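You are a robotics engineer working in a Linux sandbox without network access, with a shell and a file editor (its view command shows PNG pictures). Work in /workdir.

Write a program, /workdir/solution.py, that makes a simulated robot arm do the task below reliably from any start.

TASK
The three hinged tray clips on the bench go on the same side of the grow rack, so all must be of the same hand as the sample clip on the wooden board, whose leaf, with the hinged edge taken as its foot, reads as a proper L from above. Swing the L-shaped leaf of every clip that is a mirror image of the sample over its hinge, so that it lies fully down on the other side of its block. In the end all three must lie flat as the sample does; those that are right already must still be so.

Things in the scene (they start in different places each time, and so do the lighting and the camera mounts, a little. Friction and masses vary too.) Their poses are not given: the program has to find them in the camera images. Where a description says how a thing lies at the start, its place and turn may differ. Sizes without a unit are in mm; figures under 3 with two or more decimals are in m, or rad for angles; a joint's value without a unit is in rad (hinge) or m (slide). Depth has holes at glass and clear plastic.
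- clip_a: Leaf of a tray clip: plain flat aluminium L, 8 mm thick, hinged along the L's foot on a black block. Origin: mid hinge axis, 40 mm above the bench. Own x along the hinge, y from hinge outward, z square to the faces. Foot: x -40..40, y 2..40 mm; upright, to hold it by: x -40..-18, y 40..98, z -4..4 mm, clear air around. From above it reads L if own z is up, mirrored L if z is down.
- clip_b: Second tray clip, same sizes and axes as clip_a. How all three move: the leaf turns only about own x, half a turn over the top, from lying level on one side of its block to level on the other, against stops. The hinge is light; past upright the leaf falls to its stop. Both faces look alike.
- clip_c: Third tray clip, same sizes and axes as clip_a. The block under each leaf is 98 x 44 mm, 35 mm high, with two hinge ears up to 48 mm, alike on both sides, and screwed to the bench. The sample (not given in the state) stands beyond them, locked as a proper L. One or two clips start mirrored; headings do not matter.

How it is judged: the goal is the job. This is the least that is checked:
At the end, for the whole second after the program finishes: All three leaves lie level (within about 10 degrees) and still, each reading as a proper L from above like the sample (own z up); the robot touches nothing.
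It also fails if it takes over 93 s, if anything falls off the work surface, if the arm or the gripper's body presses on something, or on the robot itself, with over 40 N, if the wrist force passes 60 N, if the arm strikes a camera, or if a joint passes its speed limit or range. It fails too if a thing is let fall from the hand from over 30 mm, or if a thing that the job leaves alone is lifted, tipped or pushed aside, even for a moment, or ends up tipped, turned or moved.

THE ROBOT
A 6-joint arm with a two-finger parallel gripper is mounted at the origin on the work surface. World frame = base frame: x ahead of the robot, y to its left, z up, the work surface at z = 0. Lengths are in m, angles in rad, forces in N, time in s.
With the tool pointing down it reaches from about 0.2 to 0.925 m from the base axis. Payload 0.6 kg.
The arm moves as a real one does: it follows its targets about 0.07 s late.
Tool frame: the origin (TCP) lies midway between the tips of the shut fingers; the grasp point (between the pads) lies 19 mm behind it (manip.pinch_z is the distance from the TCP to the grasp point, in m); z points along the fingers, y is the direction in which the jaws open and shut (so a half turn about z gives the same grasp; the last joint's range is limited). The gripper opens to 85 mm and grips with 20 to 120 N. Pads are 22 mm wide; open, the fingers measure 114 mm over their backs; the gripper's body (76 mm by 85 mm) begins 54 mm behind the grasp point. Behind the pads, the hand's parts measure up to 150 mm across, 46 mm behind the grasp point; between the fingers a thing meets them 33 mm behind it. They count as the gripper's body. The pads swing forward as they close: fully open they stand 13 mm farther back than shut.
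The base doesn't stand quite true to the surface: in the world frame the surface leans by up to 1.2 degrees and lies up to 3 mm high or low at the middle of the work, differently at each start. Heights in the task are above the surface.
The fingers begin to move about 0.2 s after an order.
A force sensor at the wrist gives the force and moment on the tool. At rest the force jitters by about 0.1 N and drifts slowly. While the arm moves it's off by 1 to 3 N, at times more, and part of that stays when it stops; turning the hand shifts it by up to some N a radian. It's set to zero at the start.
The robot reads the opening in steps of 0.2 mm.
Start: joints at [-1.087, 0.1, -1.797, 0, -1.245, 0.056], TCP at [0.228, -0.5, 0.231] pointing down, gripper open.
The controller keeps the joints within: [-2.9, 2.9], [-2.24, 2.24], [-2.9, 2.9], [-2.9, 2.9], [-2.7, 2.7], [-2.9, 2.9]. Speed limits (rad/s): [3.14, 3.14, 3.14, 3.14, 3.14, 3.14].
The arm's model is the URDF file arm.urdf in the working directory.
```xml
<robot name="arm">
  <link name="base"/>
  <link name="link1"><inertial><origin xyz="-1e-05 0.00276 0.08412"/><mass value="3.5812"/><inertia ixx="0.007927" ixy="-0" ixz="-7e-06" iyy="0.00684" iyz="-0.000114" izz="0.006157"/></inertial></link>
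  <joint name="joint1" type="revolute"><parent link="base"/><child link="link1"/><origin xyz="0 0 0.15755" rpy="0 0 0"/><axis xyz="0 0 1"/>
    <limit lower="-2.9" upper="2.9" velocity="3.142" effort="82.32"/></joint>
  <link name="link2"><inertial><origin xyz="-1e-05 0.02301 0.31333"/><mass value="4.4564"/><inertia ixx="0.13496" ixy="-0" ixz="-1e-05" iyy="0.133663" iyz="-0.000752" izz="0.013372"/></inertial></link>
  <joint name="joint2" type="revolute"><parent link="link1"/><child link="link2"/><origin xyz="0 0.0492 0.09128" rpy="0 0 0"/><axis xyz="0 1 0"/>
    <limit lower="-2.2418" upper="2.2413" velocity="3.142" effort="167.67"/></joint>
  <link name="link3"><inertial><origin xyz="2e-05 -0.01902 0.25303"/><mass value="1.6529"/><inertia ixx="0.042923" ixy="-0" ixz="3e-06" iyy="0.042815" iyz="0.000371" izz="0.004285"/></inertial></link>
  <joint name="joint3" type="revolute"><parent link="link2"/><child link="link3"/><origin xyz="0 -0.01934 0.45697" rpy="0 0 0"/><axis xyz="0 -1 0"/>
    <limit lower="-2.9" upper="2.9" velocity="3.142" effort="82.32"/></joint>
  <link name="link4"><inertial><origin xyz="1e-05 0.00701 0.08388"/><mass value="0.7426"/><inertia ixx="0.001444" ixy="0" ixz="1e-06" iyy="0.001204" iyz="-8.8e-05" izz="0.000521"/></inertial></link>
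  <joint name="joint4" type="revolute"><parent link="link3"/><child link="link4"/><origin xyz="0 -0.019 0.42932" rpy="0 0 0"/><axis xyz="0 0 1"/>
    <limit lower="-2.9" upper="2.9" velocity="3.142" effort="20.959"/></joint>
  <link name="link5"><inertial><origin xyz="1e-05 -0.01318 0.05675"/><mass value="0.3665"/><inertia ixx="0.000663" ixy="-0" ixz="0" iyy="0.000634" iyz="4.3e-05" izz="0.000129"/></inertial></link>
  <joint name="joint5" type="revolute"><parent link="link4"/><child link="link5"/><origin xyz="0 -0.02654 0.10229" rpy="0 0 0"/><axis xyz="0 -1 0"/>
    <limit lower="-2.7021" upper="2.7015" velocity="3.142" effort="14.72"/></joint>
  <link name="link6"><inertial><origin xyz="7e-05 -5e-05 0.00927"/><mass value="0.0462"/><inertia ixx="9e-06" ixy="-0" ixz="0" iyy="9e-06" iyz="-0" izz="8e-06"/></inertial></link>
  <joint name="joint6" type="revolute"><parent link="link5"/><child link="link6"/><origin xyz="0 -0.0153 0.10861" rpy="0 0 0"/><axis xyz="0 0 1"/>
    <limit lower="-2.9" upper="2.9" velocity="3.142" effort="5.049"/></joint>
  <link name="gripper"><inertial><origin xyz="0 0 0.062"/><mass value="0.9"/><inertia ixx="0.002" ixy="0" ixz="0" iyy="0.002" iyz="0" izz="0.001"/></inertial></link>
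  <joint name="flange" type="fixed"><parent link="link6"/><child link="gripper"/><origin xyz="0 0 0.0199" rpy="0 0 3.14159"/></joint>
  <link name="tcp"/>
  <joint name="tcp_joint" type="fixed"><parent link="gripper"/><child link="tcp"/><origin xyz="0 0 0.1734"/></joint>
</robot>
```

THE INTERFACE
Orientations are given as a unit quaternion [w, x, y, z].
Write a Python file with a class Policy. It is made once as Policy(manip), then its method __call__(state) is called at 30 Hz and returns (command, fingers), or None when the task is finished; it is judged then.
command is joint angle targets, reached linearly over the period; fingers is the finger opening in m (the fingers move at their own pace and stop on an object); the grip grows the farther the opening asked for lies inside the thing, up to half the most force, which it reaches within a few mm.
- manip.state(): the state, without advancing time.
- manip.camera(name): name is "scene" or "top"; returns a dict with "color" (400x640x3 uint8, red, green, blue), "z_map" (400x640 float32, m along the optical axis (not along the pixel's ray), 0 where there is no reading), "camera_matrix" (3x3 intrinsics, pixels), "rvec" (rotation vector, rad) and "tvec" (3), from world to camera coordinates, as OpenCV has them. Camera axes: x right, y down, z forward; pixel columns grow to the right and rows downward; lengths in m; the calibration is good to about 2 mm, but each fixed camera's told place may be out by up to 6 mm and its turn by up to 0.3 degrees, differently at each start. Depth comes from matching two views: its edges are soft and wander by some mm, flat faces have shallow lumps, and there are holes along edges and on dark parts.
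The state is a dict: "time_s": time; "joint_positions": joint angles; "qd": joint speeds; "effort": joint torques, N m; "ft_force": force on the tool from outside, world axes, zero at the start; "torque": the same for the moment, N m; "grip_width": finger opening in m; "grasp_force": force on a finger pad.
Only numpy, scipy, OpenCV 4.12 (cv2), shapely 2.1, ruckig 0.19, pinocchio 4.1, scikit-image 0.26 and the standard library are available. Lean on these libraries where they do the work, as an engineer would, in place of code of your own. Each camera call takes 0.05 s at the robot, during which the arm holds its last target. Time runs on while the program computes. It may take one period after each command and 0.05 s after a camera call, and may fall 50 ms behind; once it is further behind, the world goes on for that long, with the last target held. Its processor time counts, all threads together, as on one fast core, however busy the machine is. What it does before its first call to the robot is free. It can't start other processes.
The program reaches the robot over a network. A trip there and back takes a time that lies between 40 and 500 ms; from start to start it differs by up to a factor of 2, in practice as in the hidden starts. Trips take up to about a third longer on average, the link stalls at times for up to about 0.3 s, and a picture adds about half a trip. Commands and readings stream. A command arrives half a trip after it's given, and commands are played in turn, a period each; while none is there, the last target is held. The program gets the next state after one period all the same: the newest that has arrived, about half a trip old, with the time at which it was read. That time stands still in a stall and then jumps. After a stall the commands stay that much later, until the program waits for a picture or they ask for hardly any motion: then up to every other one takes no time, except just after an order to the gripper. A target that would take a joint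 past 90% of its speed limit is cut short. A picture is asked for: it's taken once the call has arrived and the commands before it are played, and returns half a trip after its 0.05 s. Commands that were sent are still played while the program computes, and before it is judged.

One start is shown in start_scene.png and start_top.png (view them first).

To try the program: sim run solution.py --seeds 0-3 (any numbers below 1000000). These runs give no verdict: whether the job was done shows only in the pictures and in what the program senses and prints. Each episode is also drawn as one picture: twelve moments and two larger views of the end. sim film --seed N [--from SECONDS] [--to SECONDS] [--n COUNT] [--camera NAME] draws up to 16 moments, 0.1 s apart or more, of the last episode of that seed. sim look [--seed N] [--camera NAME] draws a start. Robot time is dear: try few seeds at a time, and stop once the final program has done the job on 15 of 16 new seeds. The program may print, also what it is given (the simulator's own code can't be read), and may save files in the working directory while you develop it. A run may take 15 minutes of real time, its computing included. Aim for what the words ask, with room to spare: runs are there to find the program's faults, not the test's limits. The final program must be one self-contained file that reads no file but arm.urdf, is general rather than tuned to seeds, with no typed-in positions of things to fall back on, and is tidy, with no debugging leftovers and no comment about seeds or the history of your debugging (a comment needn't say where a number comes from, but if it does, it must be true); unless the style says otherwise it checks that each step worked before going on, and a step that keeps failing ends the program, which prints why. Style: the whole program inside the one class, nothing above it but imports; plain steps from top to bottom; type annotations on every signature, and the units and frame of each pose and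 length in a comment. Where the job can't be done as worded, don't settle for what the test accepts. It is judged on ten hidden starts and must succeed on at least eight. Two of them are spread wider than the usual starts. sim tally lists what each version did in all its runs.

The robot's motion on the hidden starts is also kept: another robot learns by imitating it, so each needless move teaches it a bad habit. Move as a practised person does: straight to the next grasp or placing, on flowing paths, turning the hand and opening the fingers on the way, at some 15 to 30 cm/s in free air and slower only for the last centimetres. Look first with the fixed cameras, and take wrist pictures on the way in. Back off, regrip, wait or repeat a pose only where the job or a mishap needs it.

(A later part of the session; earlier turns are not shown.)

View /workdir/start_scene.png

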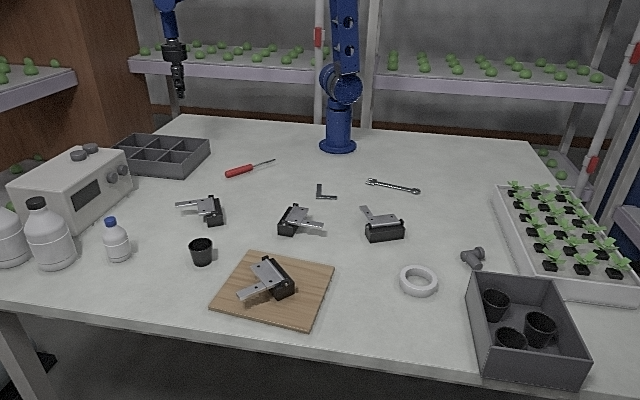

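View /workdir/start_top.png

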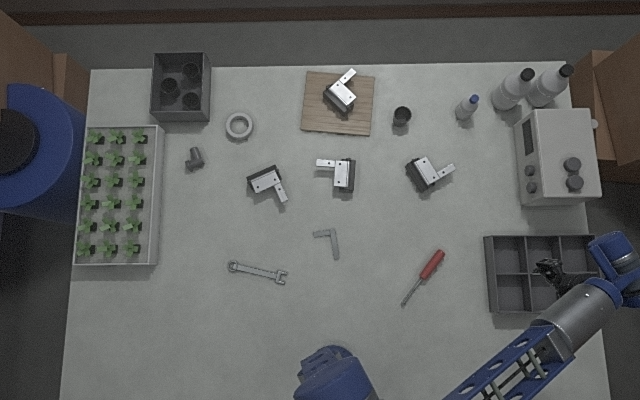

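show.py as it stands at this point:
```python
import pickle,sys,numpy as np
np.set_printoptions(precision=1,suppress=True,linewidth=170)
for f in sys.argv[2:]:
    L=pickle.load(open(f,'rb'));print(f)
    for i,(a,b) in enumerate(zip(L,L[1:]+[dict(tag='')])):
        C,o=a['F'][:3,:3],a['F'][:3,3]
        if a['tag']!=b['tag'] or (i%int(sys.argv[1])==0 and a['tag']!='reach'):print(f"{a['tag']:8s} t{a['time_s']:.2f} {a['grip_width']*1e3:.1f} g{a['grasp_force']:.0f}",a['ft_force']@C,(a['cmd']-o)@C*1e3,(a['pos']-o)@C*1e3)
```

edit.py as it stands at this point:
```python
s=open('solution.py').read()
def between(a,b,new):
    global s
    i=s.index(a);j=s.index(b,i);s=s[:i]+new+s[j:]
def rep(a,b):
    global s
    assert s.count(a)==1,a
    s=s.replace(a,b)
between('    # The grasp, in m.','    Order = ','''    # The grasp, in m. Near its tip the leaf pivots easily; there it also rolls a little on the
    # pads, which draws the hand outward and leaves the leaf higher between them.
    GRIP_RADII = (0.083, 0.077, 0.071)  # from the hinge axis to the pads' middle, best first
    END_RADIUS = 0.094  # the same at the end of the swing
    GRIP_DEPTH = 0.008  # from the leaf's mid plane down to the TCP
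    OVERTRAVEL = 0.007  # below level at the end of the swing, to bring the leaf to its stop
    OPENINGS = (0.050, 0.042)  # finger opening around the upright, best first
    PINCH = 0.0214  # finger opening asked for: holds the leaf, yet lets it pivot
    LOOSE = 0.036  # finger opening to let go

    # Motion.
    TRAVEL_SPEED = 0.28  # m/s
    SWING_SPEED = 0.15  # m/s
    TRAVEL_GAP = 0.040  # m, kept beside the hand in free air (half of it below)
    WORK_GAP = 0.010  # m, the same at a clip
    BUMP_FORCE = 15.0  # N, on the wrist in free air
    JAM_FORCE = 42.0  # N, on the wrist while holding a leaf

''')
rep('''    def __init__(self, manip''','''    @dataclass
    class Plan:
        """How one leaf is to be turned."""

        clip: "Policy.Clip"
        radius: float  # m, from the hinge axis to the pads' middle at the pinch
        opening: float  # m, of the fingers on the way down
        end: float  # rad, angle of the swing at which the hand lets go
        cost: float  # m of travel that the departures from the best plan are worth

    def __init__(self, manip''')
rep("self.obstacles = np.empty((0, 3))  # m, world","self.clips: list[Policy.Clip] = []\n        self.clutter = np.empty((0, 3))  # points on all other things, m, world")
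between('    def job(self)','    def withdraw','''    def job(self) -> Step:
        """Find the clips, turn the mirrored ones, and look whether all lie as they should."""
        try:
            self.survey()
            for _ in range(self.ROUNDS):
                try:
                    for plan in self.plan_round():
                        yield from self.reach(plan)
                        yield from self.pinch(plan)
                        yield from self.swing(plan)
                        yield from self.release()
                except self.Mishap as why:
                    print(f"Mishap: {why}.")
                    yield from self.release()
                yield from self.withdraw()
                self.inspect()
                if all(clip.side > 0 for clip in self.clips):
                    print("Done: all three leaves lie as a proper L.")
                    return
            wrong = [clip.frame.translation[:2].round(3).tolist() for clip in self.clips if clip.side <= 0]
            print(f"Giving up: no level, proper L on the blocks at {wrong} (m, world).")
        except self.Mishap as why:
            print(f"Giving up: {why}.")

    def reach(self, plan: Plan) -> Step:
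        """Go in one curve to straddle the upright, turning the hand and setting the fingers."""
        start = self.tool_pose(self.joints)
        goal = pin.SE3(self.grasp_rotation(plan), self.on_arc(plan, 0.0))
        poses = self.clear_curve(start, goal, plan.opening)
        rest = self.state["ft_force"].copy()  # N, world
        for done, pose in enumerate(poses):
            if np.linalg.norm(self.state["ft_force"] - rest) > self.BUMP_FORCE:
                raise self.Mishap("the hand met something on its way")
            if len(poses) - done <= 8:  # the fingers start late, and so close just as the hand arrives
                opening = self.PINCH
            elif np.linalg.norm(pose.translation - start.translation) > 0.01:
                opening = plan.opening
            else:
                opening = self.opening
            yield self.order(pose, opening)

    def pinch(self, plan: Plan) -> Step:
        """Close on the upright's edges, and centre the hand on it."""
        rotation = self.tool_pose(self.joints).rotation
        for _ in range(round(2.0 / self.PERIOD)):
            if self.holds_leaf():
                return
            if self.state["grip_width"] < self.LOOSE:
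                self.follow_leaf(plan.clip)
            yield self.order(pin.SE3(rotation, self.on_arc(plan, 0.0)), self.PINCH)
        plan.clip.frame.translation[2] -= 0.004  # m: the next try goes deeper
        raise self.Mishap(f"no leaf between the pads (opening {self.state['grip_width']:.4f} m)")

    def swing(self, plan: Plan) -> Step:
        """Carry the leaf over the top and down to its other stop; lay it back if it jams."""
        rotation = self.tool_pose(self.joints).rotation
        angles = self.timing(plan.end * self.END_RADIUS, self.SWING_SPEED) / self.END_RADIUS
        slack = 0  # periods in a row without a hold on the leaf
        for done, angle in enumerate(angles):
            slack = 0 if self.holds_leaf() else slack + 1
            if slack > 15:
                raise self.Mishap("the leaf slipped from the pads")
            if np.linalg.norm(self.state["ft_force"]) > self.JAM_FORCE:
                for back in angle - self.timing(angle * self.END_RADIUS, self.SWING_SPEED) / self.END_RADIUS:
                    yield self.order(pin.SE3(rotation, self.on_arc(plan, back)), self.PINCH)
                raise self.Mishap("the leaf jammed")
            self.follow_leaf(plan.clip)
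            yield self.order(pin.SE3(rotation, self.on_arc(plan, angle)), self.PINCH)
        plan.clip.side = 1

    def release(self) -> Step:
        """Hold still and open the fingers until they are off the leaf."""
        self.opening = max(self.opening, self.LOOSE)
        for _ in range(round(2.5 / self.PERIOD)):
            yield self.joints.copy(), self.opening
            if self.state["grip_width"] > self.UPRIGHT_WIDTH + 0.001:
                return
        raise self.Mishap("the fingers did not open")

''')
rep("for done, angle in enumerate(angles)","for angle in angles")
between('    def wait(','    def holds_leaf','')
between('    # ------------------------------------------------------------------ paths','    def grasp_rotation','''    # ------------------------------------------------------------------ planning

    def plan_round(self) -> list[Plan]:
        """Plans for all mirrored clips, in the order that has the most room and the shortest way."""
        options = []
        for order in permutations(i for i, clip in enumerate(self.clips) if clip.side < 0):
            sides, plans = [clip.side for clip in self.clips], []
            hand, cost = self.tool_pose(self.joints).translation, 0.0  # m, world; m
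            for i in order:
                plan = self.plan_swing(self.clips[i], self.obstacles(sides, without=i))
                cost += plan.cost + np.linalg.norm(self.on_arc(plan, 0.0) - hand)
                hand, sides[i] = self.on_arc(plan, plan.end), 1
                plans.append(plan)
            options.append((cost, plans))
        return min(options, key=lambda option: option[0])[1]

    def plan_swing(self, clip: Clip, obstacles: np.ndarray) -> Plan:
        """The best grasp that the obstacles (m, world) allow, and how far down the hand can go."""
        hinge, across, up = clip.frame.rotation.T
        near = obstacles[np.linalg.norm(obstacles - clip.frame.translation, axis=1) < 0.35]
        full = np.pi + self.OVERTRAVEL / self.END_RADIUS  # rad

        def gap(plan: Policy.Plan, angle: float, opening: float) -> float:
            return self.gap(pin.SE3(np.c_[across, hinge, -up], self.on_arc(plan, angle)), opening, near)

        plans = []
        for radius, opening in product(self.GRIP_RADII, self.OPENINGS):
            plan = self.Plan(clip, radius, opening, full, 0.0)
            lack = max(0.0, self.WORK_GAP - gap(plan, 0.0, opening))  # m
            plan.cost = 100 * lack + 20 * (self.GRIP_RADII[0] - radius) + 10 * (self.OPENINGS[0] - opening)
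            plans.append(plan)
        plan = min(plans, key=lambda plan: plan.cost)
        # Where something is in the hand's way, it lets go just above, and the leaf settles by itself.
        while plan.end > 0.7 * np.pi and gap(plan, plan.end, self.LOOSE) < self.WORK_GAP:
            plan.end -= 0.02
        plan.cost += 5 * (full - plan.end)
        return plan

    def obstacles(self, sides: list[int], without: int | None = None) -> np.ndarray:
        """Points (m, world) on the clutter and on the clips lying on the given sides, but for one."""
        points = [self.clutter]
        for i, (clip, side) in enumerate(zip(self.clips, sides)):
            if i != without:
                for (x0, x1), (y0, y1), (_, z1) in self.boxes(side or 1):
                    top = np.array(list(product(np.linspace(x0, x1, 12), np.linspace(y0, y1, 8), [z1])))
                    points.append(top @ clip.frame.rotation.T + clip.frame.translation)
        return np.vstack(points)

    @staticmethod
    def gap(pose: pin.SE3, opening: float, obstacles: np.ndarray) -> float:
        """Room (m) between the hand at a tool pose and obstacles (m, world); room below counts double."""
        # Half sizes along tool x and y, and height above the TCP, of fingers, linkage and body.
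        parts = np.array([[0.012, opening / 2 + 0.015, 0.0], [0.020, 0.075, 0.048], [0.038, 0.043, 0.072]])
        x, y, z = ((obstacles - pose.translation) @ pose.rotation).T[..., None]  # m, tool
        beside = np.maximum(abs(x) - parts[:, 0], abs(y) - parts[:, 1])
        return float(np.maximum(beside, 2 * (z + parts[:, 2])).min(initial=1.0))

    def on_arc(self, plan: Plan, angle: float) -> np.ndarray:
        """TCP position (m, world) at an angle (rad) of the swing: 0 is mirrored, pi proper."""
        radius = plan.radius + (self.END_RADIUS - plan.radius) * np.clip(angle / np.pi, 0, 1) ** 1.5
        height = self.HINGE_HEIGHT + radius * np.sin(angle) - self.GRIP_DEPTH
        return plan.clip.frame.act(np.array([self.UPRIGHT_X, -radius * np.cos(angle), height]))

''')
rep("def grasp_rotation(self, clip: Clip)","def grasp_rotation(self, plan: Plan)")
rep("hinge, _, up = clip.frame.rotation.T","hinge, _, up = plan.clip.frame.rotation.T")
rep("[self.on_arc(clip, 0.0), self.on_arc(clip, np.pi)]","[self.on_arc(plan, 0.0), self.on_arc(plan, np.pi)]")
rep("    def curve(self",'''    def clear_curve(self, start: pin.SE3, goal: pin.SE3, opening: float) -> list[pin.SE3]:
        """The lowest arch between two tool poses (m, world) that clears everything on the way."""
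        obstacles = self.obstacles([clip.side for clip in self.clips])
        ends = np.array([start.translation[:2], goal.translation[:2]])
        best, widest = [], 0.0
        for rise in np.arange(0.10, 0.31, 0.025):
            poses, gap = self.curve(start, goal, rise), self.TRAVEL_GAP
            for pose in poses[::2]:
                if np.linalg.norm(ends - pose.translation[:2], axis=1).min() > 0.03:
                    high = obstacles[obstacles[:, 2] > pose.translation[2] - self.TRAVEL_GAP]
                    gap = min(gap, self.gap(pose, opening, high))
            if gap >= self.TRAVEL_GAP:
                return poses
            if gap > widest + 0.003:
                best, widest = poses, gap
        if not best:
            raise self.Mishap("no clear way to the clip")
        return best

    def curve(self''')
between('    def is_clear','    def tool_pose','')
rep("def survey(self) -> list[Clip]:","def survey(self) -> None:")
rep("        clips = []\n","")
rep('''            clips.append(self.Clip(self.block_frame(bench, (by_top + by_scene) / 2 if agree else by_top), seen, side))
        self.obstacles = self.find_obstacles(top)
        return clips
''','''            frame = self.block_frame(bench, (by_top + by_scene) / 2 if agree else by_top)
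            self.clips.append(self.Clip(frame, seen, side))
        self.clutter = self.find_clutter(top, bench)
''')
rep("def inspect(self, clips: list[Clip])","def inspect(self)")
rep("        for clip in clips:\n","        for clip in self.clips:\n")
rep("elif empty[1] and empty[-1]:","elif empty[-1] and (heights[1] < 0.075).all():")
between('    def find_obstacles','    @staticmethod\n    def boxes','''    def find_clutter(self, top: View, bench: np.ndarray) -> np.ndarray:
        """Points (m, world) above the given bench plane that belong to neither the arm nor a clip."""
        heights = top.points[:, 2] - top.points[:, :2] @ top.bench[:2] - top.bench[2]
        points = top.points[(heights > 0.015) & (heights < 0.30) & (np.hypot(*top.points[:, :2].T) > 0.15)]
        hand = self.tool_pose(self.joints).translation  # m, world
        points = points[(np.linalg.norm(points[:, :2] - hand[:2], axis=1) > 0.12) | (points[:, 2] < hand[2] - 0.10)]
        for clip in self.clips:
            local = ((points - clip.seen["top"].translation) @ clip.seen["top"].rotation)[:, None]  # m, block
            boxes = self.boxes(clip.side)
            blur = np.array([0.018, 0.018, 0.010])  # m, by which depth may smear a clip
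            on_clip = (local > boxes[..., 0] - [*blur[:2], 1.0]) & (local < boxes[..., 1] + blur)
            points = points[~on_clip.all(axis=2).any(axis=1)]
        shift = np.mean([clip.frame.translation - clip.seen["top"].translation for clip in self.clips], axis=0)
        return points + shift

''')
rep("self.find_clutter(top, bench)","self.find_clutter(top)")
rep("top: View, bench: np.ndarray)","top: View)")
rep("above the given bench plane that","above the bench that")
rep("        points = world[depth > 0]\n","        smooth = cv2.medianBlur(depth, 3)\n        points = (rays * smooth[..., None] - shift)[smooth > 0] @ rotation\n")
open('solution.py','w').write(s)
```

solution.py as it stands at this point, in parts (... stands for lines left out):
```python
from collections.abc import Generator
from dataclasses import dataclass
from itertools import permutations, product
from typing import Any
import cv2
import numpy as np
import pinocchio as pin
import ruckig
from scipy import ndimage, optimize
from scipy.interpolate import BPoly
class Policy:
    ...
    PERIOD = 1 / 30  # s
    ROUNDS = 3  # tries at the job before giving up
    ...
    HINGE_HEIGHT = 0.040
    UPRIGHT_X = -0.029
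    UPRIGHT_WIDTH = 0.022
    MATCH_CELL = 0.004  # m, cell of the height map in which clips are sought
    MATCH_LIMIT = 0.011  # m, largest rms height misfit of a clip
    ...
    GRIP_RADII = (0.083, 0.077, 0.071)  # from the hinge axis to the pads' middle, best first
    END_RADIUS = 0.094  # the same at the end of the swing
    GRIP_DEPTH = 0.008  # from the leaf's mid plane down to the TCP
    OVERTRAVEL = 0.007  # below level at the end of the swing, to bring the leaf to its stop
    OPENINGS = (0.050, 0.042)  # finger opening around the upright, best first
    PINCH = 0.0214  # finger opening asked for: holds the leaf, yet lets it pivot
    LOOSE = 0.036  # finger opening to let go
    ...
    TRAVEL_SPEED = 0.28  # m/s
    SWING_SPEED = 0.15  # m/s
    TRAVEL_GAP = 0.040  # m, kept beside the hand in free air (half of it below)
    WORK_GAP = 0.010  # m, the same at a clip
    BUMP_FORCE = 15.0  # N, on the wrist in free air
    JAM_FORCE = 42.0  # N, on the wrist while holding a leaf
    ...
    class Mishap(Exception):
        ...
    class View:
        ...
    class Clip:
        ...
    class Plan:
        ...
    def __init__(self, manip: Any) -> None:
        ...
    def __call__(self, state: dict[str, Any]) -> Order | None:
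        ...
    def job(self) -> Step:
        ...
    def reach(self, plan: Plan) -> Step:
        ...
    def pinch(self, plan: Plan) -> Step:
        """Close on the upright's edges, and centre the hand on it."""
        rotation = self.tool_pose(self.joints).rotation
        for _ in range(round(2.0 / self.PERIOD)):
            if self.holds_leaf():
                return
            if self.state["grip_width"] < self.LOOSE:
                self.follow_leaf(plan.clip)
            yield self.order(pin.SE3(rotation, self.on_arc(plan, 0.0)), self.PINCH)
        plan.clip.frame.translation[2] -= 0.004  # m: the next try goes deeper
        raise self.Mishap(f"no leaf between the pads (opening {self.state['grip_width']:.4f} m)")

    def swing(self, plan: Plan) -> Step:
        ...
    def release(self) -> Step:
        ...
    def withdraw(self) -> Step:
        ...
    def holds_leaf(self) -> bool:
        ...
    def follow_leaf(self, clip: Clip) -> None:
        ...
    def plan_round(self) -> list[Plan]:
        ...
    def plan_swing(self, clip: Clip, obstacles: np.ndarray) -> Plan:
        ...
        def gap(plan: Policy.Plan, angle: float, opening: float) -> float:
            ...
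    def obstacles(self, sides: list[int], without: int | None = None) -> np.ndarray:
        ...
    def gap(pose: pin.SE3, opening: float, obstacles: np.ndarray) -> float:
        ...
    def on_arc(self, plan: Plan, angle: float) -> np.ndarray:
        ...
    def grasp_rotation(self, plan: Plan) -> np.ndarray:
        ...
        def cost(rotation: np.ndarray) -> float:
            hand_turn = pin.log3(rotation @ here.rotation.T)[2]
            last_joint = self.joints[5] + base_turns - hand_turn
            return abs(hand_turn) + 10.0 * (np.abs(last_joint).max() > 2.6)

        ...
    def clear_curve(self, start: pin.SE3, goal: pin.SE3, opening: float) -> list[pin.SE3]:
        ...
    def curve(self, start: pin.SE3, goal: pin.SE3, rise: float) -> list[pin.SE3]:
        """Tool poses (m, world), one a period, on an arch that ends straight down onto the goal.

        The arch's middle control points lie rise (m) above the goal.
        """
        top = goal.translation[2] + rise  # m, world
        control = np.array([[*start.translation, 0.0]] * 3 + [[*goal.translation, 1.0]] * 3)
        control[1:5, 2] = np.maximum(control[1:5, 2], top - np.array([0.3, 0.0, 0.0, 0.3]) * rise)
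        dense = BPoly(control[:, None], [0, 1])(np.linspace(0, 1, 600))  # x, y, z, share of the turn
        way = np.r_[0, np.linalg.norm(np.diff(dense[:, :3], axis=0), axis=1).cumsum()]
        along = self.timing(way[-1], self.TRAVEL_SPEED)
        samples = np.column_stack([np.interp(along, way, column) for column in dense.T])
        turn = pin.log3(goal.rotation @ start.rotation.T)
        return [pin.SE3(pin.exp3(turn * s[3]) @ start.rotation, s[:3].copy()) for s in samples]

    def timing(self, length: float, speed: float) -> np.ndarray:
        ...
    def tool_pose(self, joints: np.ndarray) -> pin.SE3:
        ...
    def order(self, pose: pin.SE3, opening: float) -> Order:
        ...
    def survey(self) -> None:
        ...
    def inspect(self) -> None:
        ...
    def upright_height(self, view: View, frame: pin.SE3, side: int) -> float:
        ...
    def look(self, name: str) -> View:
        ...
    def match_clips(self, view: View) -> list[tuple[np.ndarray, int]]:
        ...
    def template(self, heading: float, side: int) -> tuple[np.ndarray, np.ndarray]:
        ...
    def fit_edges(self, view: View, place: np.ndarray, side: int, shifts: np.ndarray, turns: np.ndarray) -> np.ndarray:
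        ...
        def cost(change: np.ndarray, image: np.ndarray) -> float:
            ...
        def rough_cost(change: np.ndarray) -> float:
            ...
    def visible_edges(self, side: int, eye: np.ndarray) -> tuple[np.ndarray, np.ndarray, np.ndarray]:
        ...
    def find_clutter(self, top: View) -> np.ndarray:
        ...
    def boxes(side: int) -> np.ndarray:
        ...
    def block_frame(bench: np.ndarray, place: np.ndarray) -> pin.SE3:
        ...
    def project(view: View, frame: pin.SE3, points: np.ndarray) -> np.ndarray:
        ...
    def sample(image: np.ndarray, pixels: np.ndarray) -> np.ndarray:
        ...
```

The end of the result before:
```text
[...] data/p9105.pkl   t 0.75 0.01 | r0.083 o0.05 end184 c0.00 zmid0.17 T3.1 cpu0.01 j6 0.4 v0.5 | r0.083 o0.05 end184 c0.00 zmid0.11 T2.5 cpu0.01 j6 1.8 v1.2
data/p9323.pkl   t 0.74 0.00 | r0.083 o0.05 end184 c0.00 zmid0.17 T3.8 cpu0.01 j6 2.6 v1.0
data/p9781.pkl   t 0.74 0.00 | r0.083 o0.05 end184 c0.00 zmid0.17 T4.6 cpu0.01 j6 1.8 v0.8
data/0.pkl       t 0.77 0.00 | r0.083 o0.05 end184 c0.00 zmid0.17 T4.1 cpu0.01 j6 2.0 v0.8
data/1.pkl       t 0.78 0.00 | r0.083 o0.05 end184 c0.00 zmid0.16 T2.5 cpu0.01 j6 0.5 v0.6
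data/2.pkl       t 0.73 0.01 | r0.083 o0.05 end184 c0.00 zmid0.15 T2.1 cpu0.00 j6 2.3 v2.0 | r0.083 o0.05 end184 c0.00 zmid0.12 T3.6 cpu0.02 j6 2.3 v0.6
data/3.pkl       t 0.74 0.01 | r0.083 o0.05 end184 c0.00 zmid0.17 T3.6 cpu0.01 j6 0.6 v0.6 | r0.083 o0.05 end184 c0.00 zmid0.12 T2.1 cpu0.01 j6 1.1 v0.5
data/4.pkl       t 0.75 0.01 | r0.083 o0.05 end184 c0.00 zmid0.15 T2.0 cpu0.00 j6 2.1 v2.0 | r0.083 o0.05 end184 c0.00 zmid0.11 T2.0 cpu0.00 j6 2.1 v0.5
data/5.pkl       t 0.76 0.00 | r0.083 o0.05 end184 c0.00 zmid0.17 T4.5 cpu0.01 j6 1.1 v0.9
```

```bash
cd /workdir; cat > edit2.py <<'E'
exec(open('edit.py').read().split("between('    # The grasp")[0])
rep("        way = np.r_[0, np.linalg.norm(np.diff(dense[:, :3], axis=0), axis=1).cumsum()]\n","""        turn = pin.log3(goal.rotation @ start.rotation.T)
        steps = np.diff(dense, axis=0) * [1, 1, 1, 0.18 * np.linalg.norm(turn)]  # m; a radian counts as 0.18 m
        way = np.r_[0, np.linalg.norm(steps, axis=1).cumsum()]
""")
rep("""dense.T])
        turn = pin.log3(goal.rotation @ start.rotation.T)
""","dense.T])\n")
rep("return abs(hand_turn) + 10.0","return abs(hand_turn) + abs(last_joint[0] - self.joints[5]) + 10.0")
rep("        plan.clip.frame.translation[2] -= 0.004  # m: the next try goes deeper\n","        plan.clip.frame.translation = plan.clip.frame.translation - [0, 0, 0.004]  # m: the next try goes deeper\n")
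open('solution.py','w').write(s)
E
python edit2.py; sed -i 's/s.F=c.frame/s.F=c.clip.frame/' wrap.txt; rm logs/*; cat solution.py wrap.txt > dev.py; sim run dev.py --seeds 3,22,25,33; python show.py 9 logs/* | grep -v withdraw
```

```text
seed 3: ran (18.56 s, 0.86 s of it while the program computed)
  peaks (forces smoothed over 0.04 s; joint_speed as a share of its limit): {'wrist_N': 23.45, 'joint_speed': 0.17}
  printed:
    Done: all three leaves lie as a proper L.
    log 12499 [43, 42, -1, 0, 42, 62, 10, 0, 39, 45, 1, -3]
seed 22: ran (17.72 s, 0.86 s of it while the program computed)
  peaks (forces smoothed over 0.04 s; joint_speed as a share of its limit): {'wrist_N': 26.21, 'joint_speed': 0.23}
  printed:
    Done: all three leaves lie as a proper L.
    log 10250 [42, 45, 74, 529, 47, 606, 8, 529, 45, 45, 0, 0]
seed 25: ran (18.87 s, 0.85 s of it while the program computed)
  peaks (forces smoothed over 0.04 s; joint_speed as a share of its limit): {'wrist_N': 38.21, 'joint_speed': 0.41}
  printed:
    Done: all three leaves lie as a proper L.
    log 329 [44, 43, 2, -2, 41, 84, -4, 549, 42, 42, -3, 17]
seed 33: ran (18.47 s, 0.85 s of it while the program computed)
  peaks (forces smoothed over 0.04 s; joint_speed as a share of its limit): {'wrist_N': 21.13, 'joint_speed': 0.28}
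  printed:
    Done: all three leaves lie as a proper L.
    log 7754 [43, 45, 0, 1, 44, 44, -4, 363, 41, 42, -1, 0]
seed 3 drawn, picture: /workdir/pics/film_40_3.png
seed 22 drawn, picture: /workdir/pics/film_40_22.png
seed 25 drawn, picture: /workdir/pics/film_40_25.png
seed 33 drawn, picture: /workdir/pics/film_40_33.png
4 run
logs/10250.pkl
reach    t4.12 50.1 g0 [-0.2 -0.1 -0.1] [-29. -83.  32.] [-28.2 -83.   38.7]
pinch    t4.42 33.0 g0 [-0.2 -0.4  0.2] [-29. -83.  32.] [-29.1 -83.2  32.5]
pinch    t4.46 28.0 g0 [-0.1 -0.4  0.3] [-29. -83.  32.] [-29.1 -83.2  32.5]
swing    t4.69 21.8 g14 [-2.4 -0.5  1.5] [-30.  -82.9  36.1] [-30.3 -83.3  32.7]
swing    t5.03 21.8 g14 [-1.8 -1.9  1.7] [-30.3 -77.1  64.1] [-30.3 -83.2  32.7]
swing    t5.33 21.6 g14 [-3.8 -4.4 -4.5] [-30.3 -54.6  96.6] [-30.3 -82.8  39.4]
swing    t5.60 21.6 g14 [-3.2 -1.4 -2.4] [-30.2 -19.4 115.9] [-30.2 -73.8  69.6]
swing    t5.92 21.6 g13 [-3.4  2.1 -7.4] [-30.   21.6 117.1] [-29.9 -45.1 101.4]
swing    t6.06 21.6 g13 [ -3.1   2.6 -11.3] [-29.7  59.5  99.3] [-29.7 -28.5 110.3]
swing    t6.53 21.6 g12 [ -0.4  -5.6 -13.7] [-29.3  85.8  65.5] [-29.2  30.9 114.6]
swing    t6.82 21.6 g12 [ 2.  -2.   0.2] [-29.2  94.   31.6] [-29.1  64.   95.8]
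swing    t7.12 21.6 g12 [ 4.3 -1.5  2. ] [-29.   93.7  25. ] [-29.   89.4  55.8]
release  t7.38 21.6 g11 [ 4.9 -2.4  0.6] [-29.   93.7  25. ] [-28.9  93.9  29. ]
release  t7.72 21.6 g13 [ 9.8  4.2 20.6] [-29.   93.7  25. ] [-29.1  93.8  26.9]
release  t7.76 22.1 g4 [8.4 1.1 9.3] [-29.   93.7  25. ] [-29.2  93.7  26.8]
reach    t10.66 41.9 g0 [-0.2 -0.4 -0.3] [-29. -83.  32.] [-28.8 -82.7  56.9]
pinch    t10.72 41.9 g0 [0.6 0.5 0.3] [-29. -83.  32.] [-29.8 -82.7  48.1]
pinch    t11.00 40.7 g0 [ 0.3  0.  -0.2] [-29. -83.  32.] [-29.3 -83.   32.9]
pinch    t11.08 28.8 g0 [-0.1  0.1  0.2] [-29.1 -83.   32. ] [-29.3 -82.8  32.6]
swing    t11.32 21.6 g13 [ 4.3 -1.3  7.1] [-28.2 -83.   34.7] [-27.8 -82.8  32.6]
swing    t11.61 21.6 g12 [ 2.  -0.7  2. ] [-27.9 -78.5  60.1] [-27.8 -82.8  32.8]
swing    t11.91 21.6 g12 [ 0.2  3.3 -0.8] [-27.7 -57.9  93.5] [-27.7 -81.7  48. ]
swing    t12.22 21.6 g12 [ 0.5 -1.8 -1.3] [-27.7 -23.7 114.6] [-27.8 -67.   84.1]
swing    t12.50 21.6 g13 [ 0.3 -5.7  5.3] [-28.  17. 118.] [-28.2 -37.9 109.7]
swing    t12.82 21.6 g13 [ 0.1 -1.6  4.3] [-28.5  55.7 102.2] [-28.7   6.8 120.9]
swing    t13.12 21.6 g13 [-0.2  0.7  4.2] [-28.9  83.7  69.8] [-29.1  47.8 110.7]
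swing    t13.41 21.6 g14 [-0.7  4.2  5.1] [-29.3  93.9  34.1] [-29.5  78.7  84.1]
swing    t13.69 21.6 g13 [-3.8  6.   2.8] [-29.6  93.7  25. ] [-29.6  94.3  46.8]
swing    t13.76 21.6 g13 [-3.6  3.7  1.1] [-29.6  93.7  25. ] [-29.7  95.3  39. ]
release  t14.03 21.6 g16 [ 0.8 -5.7 24.6] [-29.6  93.7  25. ] [-29.7  95.7  29.5]
release  t14.26 22.1 g0 [-0.2 -0.6  5.3] [-29.6  93.7  25. ] [-29.7  95.8  29.4]
logs/12499.pkl
reach    t5.28 50.1 g0 [-0.2 -0.  -1.8] [-29. -83.  32.] [-28.1 -81.9  48.1]
pinch    t5.53 50.1 g0 [ 0.1  0.2 -0.8] [-29. -83.  32.] [-28.6 -82.6  33.2]
pinch    t5.74 24.3 g0 [ 0.1  0.1 -0.3] [-29. -83.  32.] [-28.9 -83.1  32.6]
swing    t5.86 21.8 g15 [0.4 1.  1.6] [-29.  -83.   32.2] [-29.  -83.1  32.6]
swing    t6.13 21.8 g15 [0.4 1.7 4.5] [-29.  -82.   45.6] [-29.  -83.1  32.5]
swing    t6.42 21.8 g15 [ 2.1 -3.6 -4.3] [-29.1 -69.1  79.7] [-29.1 -83.   35.7]
swing    t6.74 21.8 g14 [ 3.8  0.  -3.9] [-29.2 -40.2 107.2] [-29.2 -73.9  70.5]
swing    t7.04 21.6 g13 [ 2.5  0.  -4.8] [-29.   -1.4 118.8] [-28.9 -48.3 101.4]
swing    t7.32 21.6 g12 [ 4.3 -0.2 -3.4] [-28.7  39.4 111.5] [-28.5 -16.4 117.1]
swing    t7.66 21.6 g13 [ 3.2 -0.4  2.7] [-28.1  73.1  85.9] [-27.8  24.1 118.3]
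swing    t7.96 21.6 g14 [4.8 6.  8.8] [-27.4  91.7  48. ] [-27.2  62.3  99.6]
swing    t8.25 21.6 g14 [6.2 7.8 3.6] [-26.9  93.8  26.1] [-26.6  88.   65.1]
swing    t8.41 21.6 g13 [5.  5.5 1.7] [-26.6  93.7  25. ] [-26.4  94.3  44.3]
release  t8.54 21.6 g13 [6.1 4.7 0.2] [-26.6  93.7  25. ] [-26.4  95.6  32. ]
release  t8.82 21.6 g14 [ 3.  10.1 14.4] [-26.6  93.7  25. ] [-26.2  95.7  27.2]
release  t8.94 22.3 g3 [3.2 5.2 5.4] [-26.6  93.7  25. ] [-26.2  95.5  27.2]
reach    t11.08 50.1 g0 [ 0.9  0.7 -2. ] [-29. -83.  32.] [-28.4 -83.9  49.8]
pinch    t11.22 50.1 g0 [ 0.   0.8 -0.1] [-29. -83.  32.] [-29.1 -83.2  37. ]
pinch    t11.51 29.3 g0 [-0.   0.6 -0.7] [-29. -83.  32.] [-28.9 -83.5  32.7]
swing    t11.54 24.3 g4 [6.3 3.4 0.5] [-28.9 -83.   32. ] [-28.7 -83.5  32.7]
swing    t11.82 21.8 g15 [4.2 1.9 1.6] [-27.6 -82.7  40. ] [-27.4 -83.5  32.9]
swing    t12.15 21.8 g15 [ 5.5 -2.4 -2.5] [-27.5 -73.5  72. ] [-27.5 -83.4  34.5]
swing    t12.43 21.6 g14 [ 5.8 -0.6 -4. ] [-27.6 -47.7 102.2] [-27.6 -79.   58.8]
swing    t12.74 21.6 g14 [ 6.1 -0.9 -4.1] [-27.5 -10.5 117.8] [-27.5 -57.3  93.2]
swing    t12.99 21.6 g13 [ 5.3 -1.2 -2. ] [-27.3  30.6 114.8] [-27.2 -29.2 111.7]
swing    t13.34 21.6 g13 [ 4.  -0.5  2.9] [-26.9  66.6  93. ] [-26.7  17.8 117.8]
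swing    t13.64 21.6 g14 [4.6 1.3 3.9] [-26.4  89.3  56.6] [-26.2  57.2 101.6]
swing    t13.96 21.6 g13 [4.8 3.3 3.3] [-26.   93.9  28.1] [-25.8  84.7  69.7]
swing    t14.16 21.6 g13 [6.5 3.6 1.3] [-25.7  93.7  25. ] [-25.6  93.4  44. ]
release  t14.22 21.6 g13 [5.3 2.1 0.4] [-25.7  93.7  25. ] [-25.5  94.4  36.9]
release  t14.55 21.6 g15 [-0.4  8.1 21.7] [-25.7  93.7  25. ] [-25.3  94.8  26.9]
release  t14.72 22.3 g2 [1.7 2.1 6.3] [-25.7  93.7  25. ] [-25.3  94.8  26.8]
logs/329.pkl
reach    t3.87 50.1 g0 [-0.8  0.5  0.3] [-29. -83.  32.] [-29.  -83.   46.7]
pinch    t4.03 50.1 g0 [-0.6  0.5 -0.4] [-29. -83.  32.] [-28.6 -82.9  37. ]
pinch    t4.33 26.8 g5 [8.1 0.1 1.1] [-28.7 -83.   32. ] [-27.8 -82.8  32.6]
swing    t4.63 21.6 g13 [ 6.3  1.7 -0.2] [-25.6 -82.8  37.8] [-25.1 -82.8  33.4]
swing    t4.92 21.6 g13 [ 3.9  0.9 -1.3] [-25.1 -75.4  68.1] [-25.1 -82.9  33.9]
swing    t5.24 21.6 g13 [ 3.5  0.9 -1.6] [-25.2 -51.2  99.5] [-25.2 -79.8  57. ]
swing    t5.53 21.6 g13 [ 3.  -2.9  1.5] [-25.3 -14.9 117. ] [-25.3 -61.4  91.1]
swing    t5.84 21.6 g14 [-1.8 -6.8  8.1] [-25.4  26.1 116.1] [-25.4 -29.3 113.8]
swing    t6.14 21.6 g14 [-2.  -2.1  6.7] [-25.5  63.2  96.3] [-25.5  12.1 120.3]
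swing    t6.43 21.6 g15 [-0.1  1.5  7.4] [-25.6  87.7  61. ] [-25.7  51.6 107.6]
swing    t6.73 21.6 g15 [-1.8  2.9  5.5] [-25.7  94.   29.6] [-25.7  81.4  77.7]
swing    t6.97 21.6 g14 [0.1 3.5 2.7] [-25.7  93.7  25. ] [-25.7  92.7  46.2]
release  t7.04 21.6 g14 [2.  1.7 1.9] [-25.7  93.7  25. ] [-25.7  93.7  37.6]
release  t7.22 21.6 g19 [-10.4  -0.6  36.1] [-25.7  93.7  25. ] [-25.3  93.9  29.7]
release  t7.53 22.3 g4 [-8.1  1.4 13. ] [-25.7  93.7  25. ] [-25.2  94.   28.7]
reach    t11.28 50.1 g0 [-0.4 -0.  -0.3] [-29. -83.  32.] [-20.6 -72.9  72.7]
pinch    t11.54 50.1 g0 [0.2 0.3 0.3] [-29. -83.  32.] [-28.3 -83.2  39.2]
pinch    t11.82 37.9 g0 [-0.2 -0.2  0.6] [-29. -83.  32.] [-29.  -83.3  32.6]
pinch    t11.89 26.8 g5 [-10.5   1.5  -0. ] [-29.2 -83.   32. ] [-30.2 -83.4  33. ]
swing    t12.12 21.6 g13 [-6.9 -0.9 -0.9] [-31.8 -83.   33.7] [-32.8 -83.3  33.9]
swing    t12.44 21.6 g13 [-4.2 -1.1 -0.7] [-32.7 -79.7  56.2] [-32.9 -83.3  33.7]
swing    t12.75 21.6 g13 [-4.9 -1.4 -2.3] [-32.8 -60.9  90.3] [-32.8 -82.9  41. ]
swing    t13.04 21.6 g13 [-3.3 -1.8 -0.9] [-32.7 -28.  113. ] [-32.7 -72.7  74.1]
swing    t13.32 21.6 g14 [-2.5 -3.  -0.1] [-32.7  12.4 118.5] [-32.7 -48.4 102.4]
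swing    t13.61 21.6 g14 [ 0.6 -3.4  4.1] [-32.7  51.8 104.9] [-32.7 -12.3 118.4]
swing    t13.91 21.6 g14 [ 1.1 -0.9  2.3] [-32.7  81.4  74.1] [-32.7  29.9 116.2]
swing    t14.23 21.6 g15 [-1.3  0.3  4.3] [-32.8  93.6  37. ] [-32.8  69.2  91.9]
swing    t14.54 21.6 g14 [-1.5  0.9  3. ] [-32.8  93.7  25.1] [-32.8  90.7  53.2]
swing    t14.60 21.6 g14 [-2.   0.2  1.6] [-32.8  93.7  25. ] [-32.8  92.3  45.7]
release  t14.83 21.6 g17 [ 5.8 -1.3 21.9] [-32.8  93.7  25. ] [-33.1  93.7  29.6]
release  t15.14 21.6 g17 [ 9.  -1.9 24.3] [-32.8  93.7  25. ] [-33.2  93.7  29.5]
logs/7754.pkl
reach    t3.88 50.1 g0 [ 0.9  0.1 -1. ] [-29. -83.  32.] [-29.2 -82.8  39.9]
pinch    t4.11 44.1 g0 [ 0.6 -0.2 -0.3] [-29. -83.  32.] [-28.9 -82.7  32.5]
pinch    t4.26 22.3 g4 [ 9.6 -2.5  0.6] [-28.3 -83.   32. ] [-26.3 -82.5  33.1]
swing    t4.42 21.6 g13 [ 6.3 -0.  -0.4] [-26.9 -83.   32.5] [-26.  -82.6  33.2]
swing    t4.70 21.6 g12 [ 3.5  1.4 -0.2] [-26.1 -81.5  48.8] [-26.  -82.6  32.9]
swing    t5.01 21.6 g12 [ 5.3  2.8 -2.6] [-26.1 -66.5  83.4] [-26.1 -81.7  46.5]
swing    t5.32 21.6 g12 [ 4.2  0.7 -2.6] [-26.1 -36.2 109.3] [-26.1 -67.9  82.2]
swing    t5.59 21.6 g12 [ 2.2 -3.8  4.5] [-26.2   3.2 119. ] [-26.2 -40.8 107.8]
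swing    t5.92 21.6 g13 [ 0.2 -2.7  6.1] [-26.2  43.6 109.5] [-26.2   3.5 120.5]
swing    t6.20 21.6 g13 [0.4 1.  4.9] [-26.2  76.   82.1] [-26.2  43.  112.5]
swing    t6.51 21.6 g13 [-0.2  3.5  5.7] [-26.3  92.5  44.1] [-26.3  77.7  84.8]
swing    t6.81 21.6 g13 [1.5 4.2 1.7] [-26.3  93.8  25.6] [-26.3  94.6  45.8]
swing    t6.95 21.6 g13 [0.8 5.2 1.1] [-26.3  93.7  25. ] [-26.3  95.7  37.6]
release  t7.11 21.6 g15 [-1.6  2.4 17.5] [-26.3  93.7  25. ] [-26.1  96.   27.9]
release  t7.39 21.6 g15 [-5.3  1.2 20. ] [-26.3  93.7  25. ] [-26.   96.   27.8]
reach    t11.24 50.1 g0 [ 0.7  1.4 -0.5] [-29. -83.  32.] [-29.1 -83.1  43.7]
pinch    t11.32 50.1 g0 [-0.   0.2 -0.7] [-29. -83.  32.] [-28.8 -83.2  37.5]
pinch    t11.62 29.3 g0 [ 0.1  0.2 -0.3] [-29.1 -83.   32. ] [-29.2 -83.   32.5]
pinch    t11.65 24.3 g2 [0.2 0.7 0.6] [-29.1 -83.   32. ] [-29.2 -83.   32.6]
swing    t11.91 21.6 g13 [ 4.9 -0.9  6.8] [-28.2 -83.   34.7] [-28.  -83.   32.4]
swing    t12.22 21.6 g12 [ 0.5  0.4 -1.9] [-28.  -78.5  60.1] [-27.8 -83.1  33.4]
swing    t12.52 21.6 g12 [-1.7  2.  -2.6] [-27.8 -57.9  93.5] [-27.7 -79.2  58.3]
swing    t12.81 21.6 g12 [-2.1  1.7 -3.3] [-27.7 -23.7 114.6] [-27.8 -59.7  91.9]
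swing    t12.99 21.6 g12 [-1.   1.8 -3.3] [-27.8  17.  118. ] [-27.8 -40.6 107.4]
swing    t13.42 21.6 g13 [-0.3 -2.3  2.4] [-27.9  55.7 102.2] [-28.   -9.7 118.8]
swing    t13.72 21.6 g13 [ 0.4 -0.4  3.6] [-28.1  83.7  69.8] [-28.2  33.3 115. ]
swing    t14.01 21.6 g13 [0.1 2.4 3.9] [-28.2  93.9  34.1] [-28.3  68.5  92.7]
swing    t14.30 21.6 g13 [-1.2  4.2  1.8] [-28.3  93.7  25. ] [-28.3  89.9  56.7]
swing    t14.33 21.6 g13 [-2.2  3.8  1.3] [-28.3  93.7  25. ] [-28.3  91.2  52.2]
release  t14.62 21.6 g14 [ 1.   0.3 14.9] [-28.3  93.7  25. ] [-28.4  94.1  27.8]
release  t14.90 21.6 g14 [ 2.9 -1.6 15.3] [-28.3  93.7  25. ] [-28.5  94.1  27.8]
release  t14.93 21.6 g14 [ 2.8 -1.7 15.4] [-28.3  93.7  25. ] [-28.5  94.1  27.8]
```

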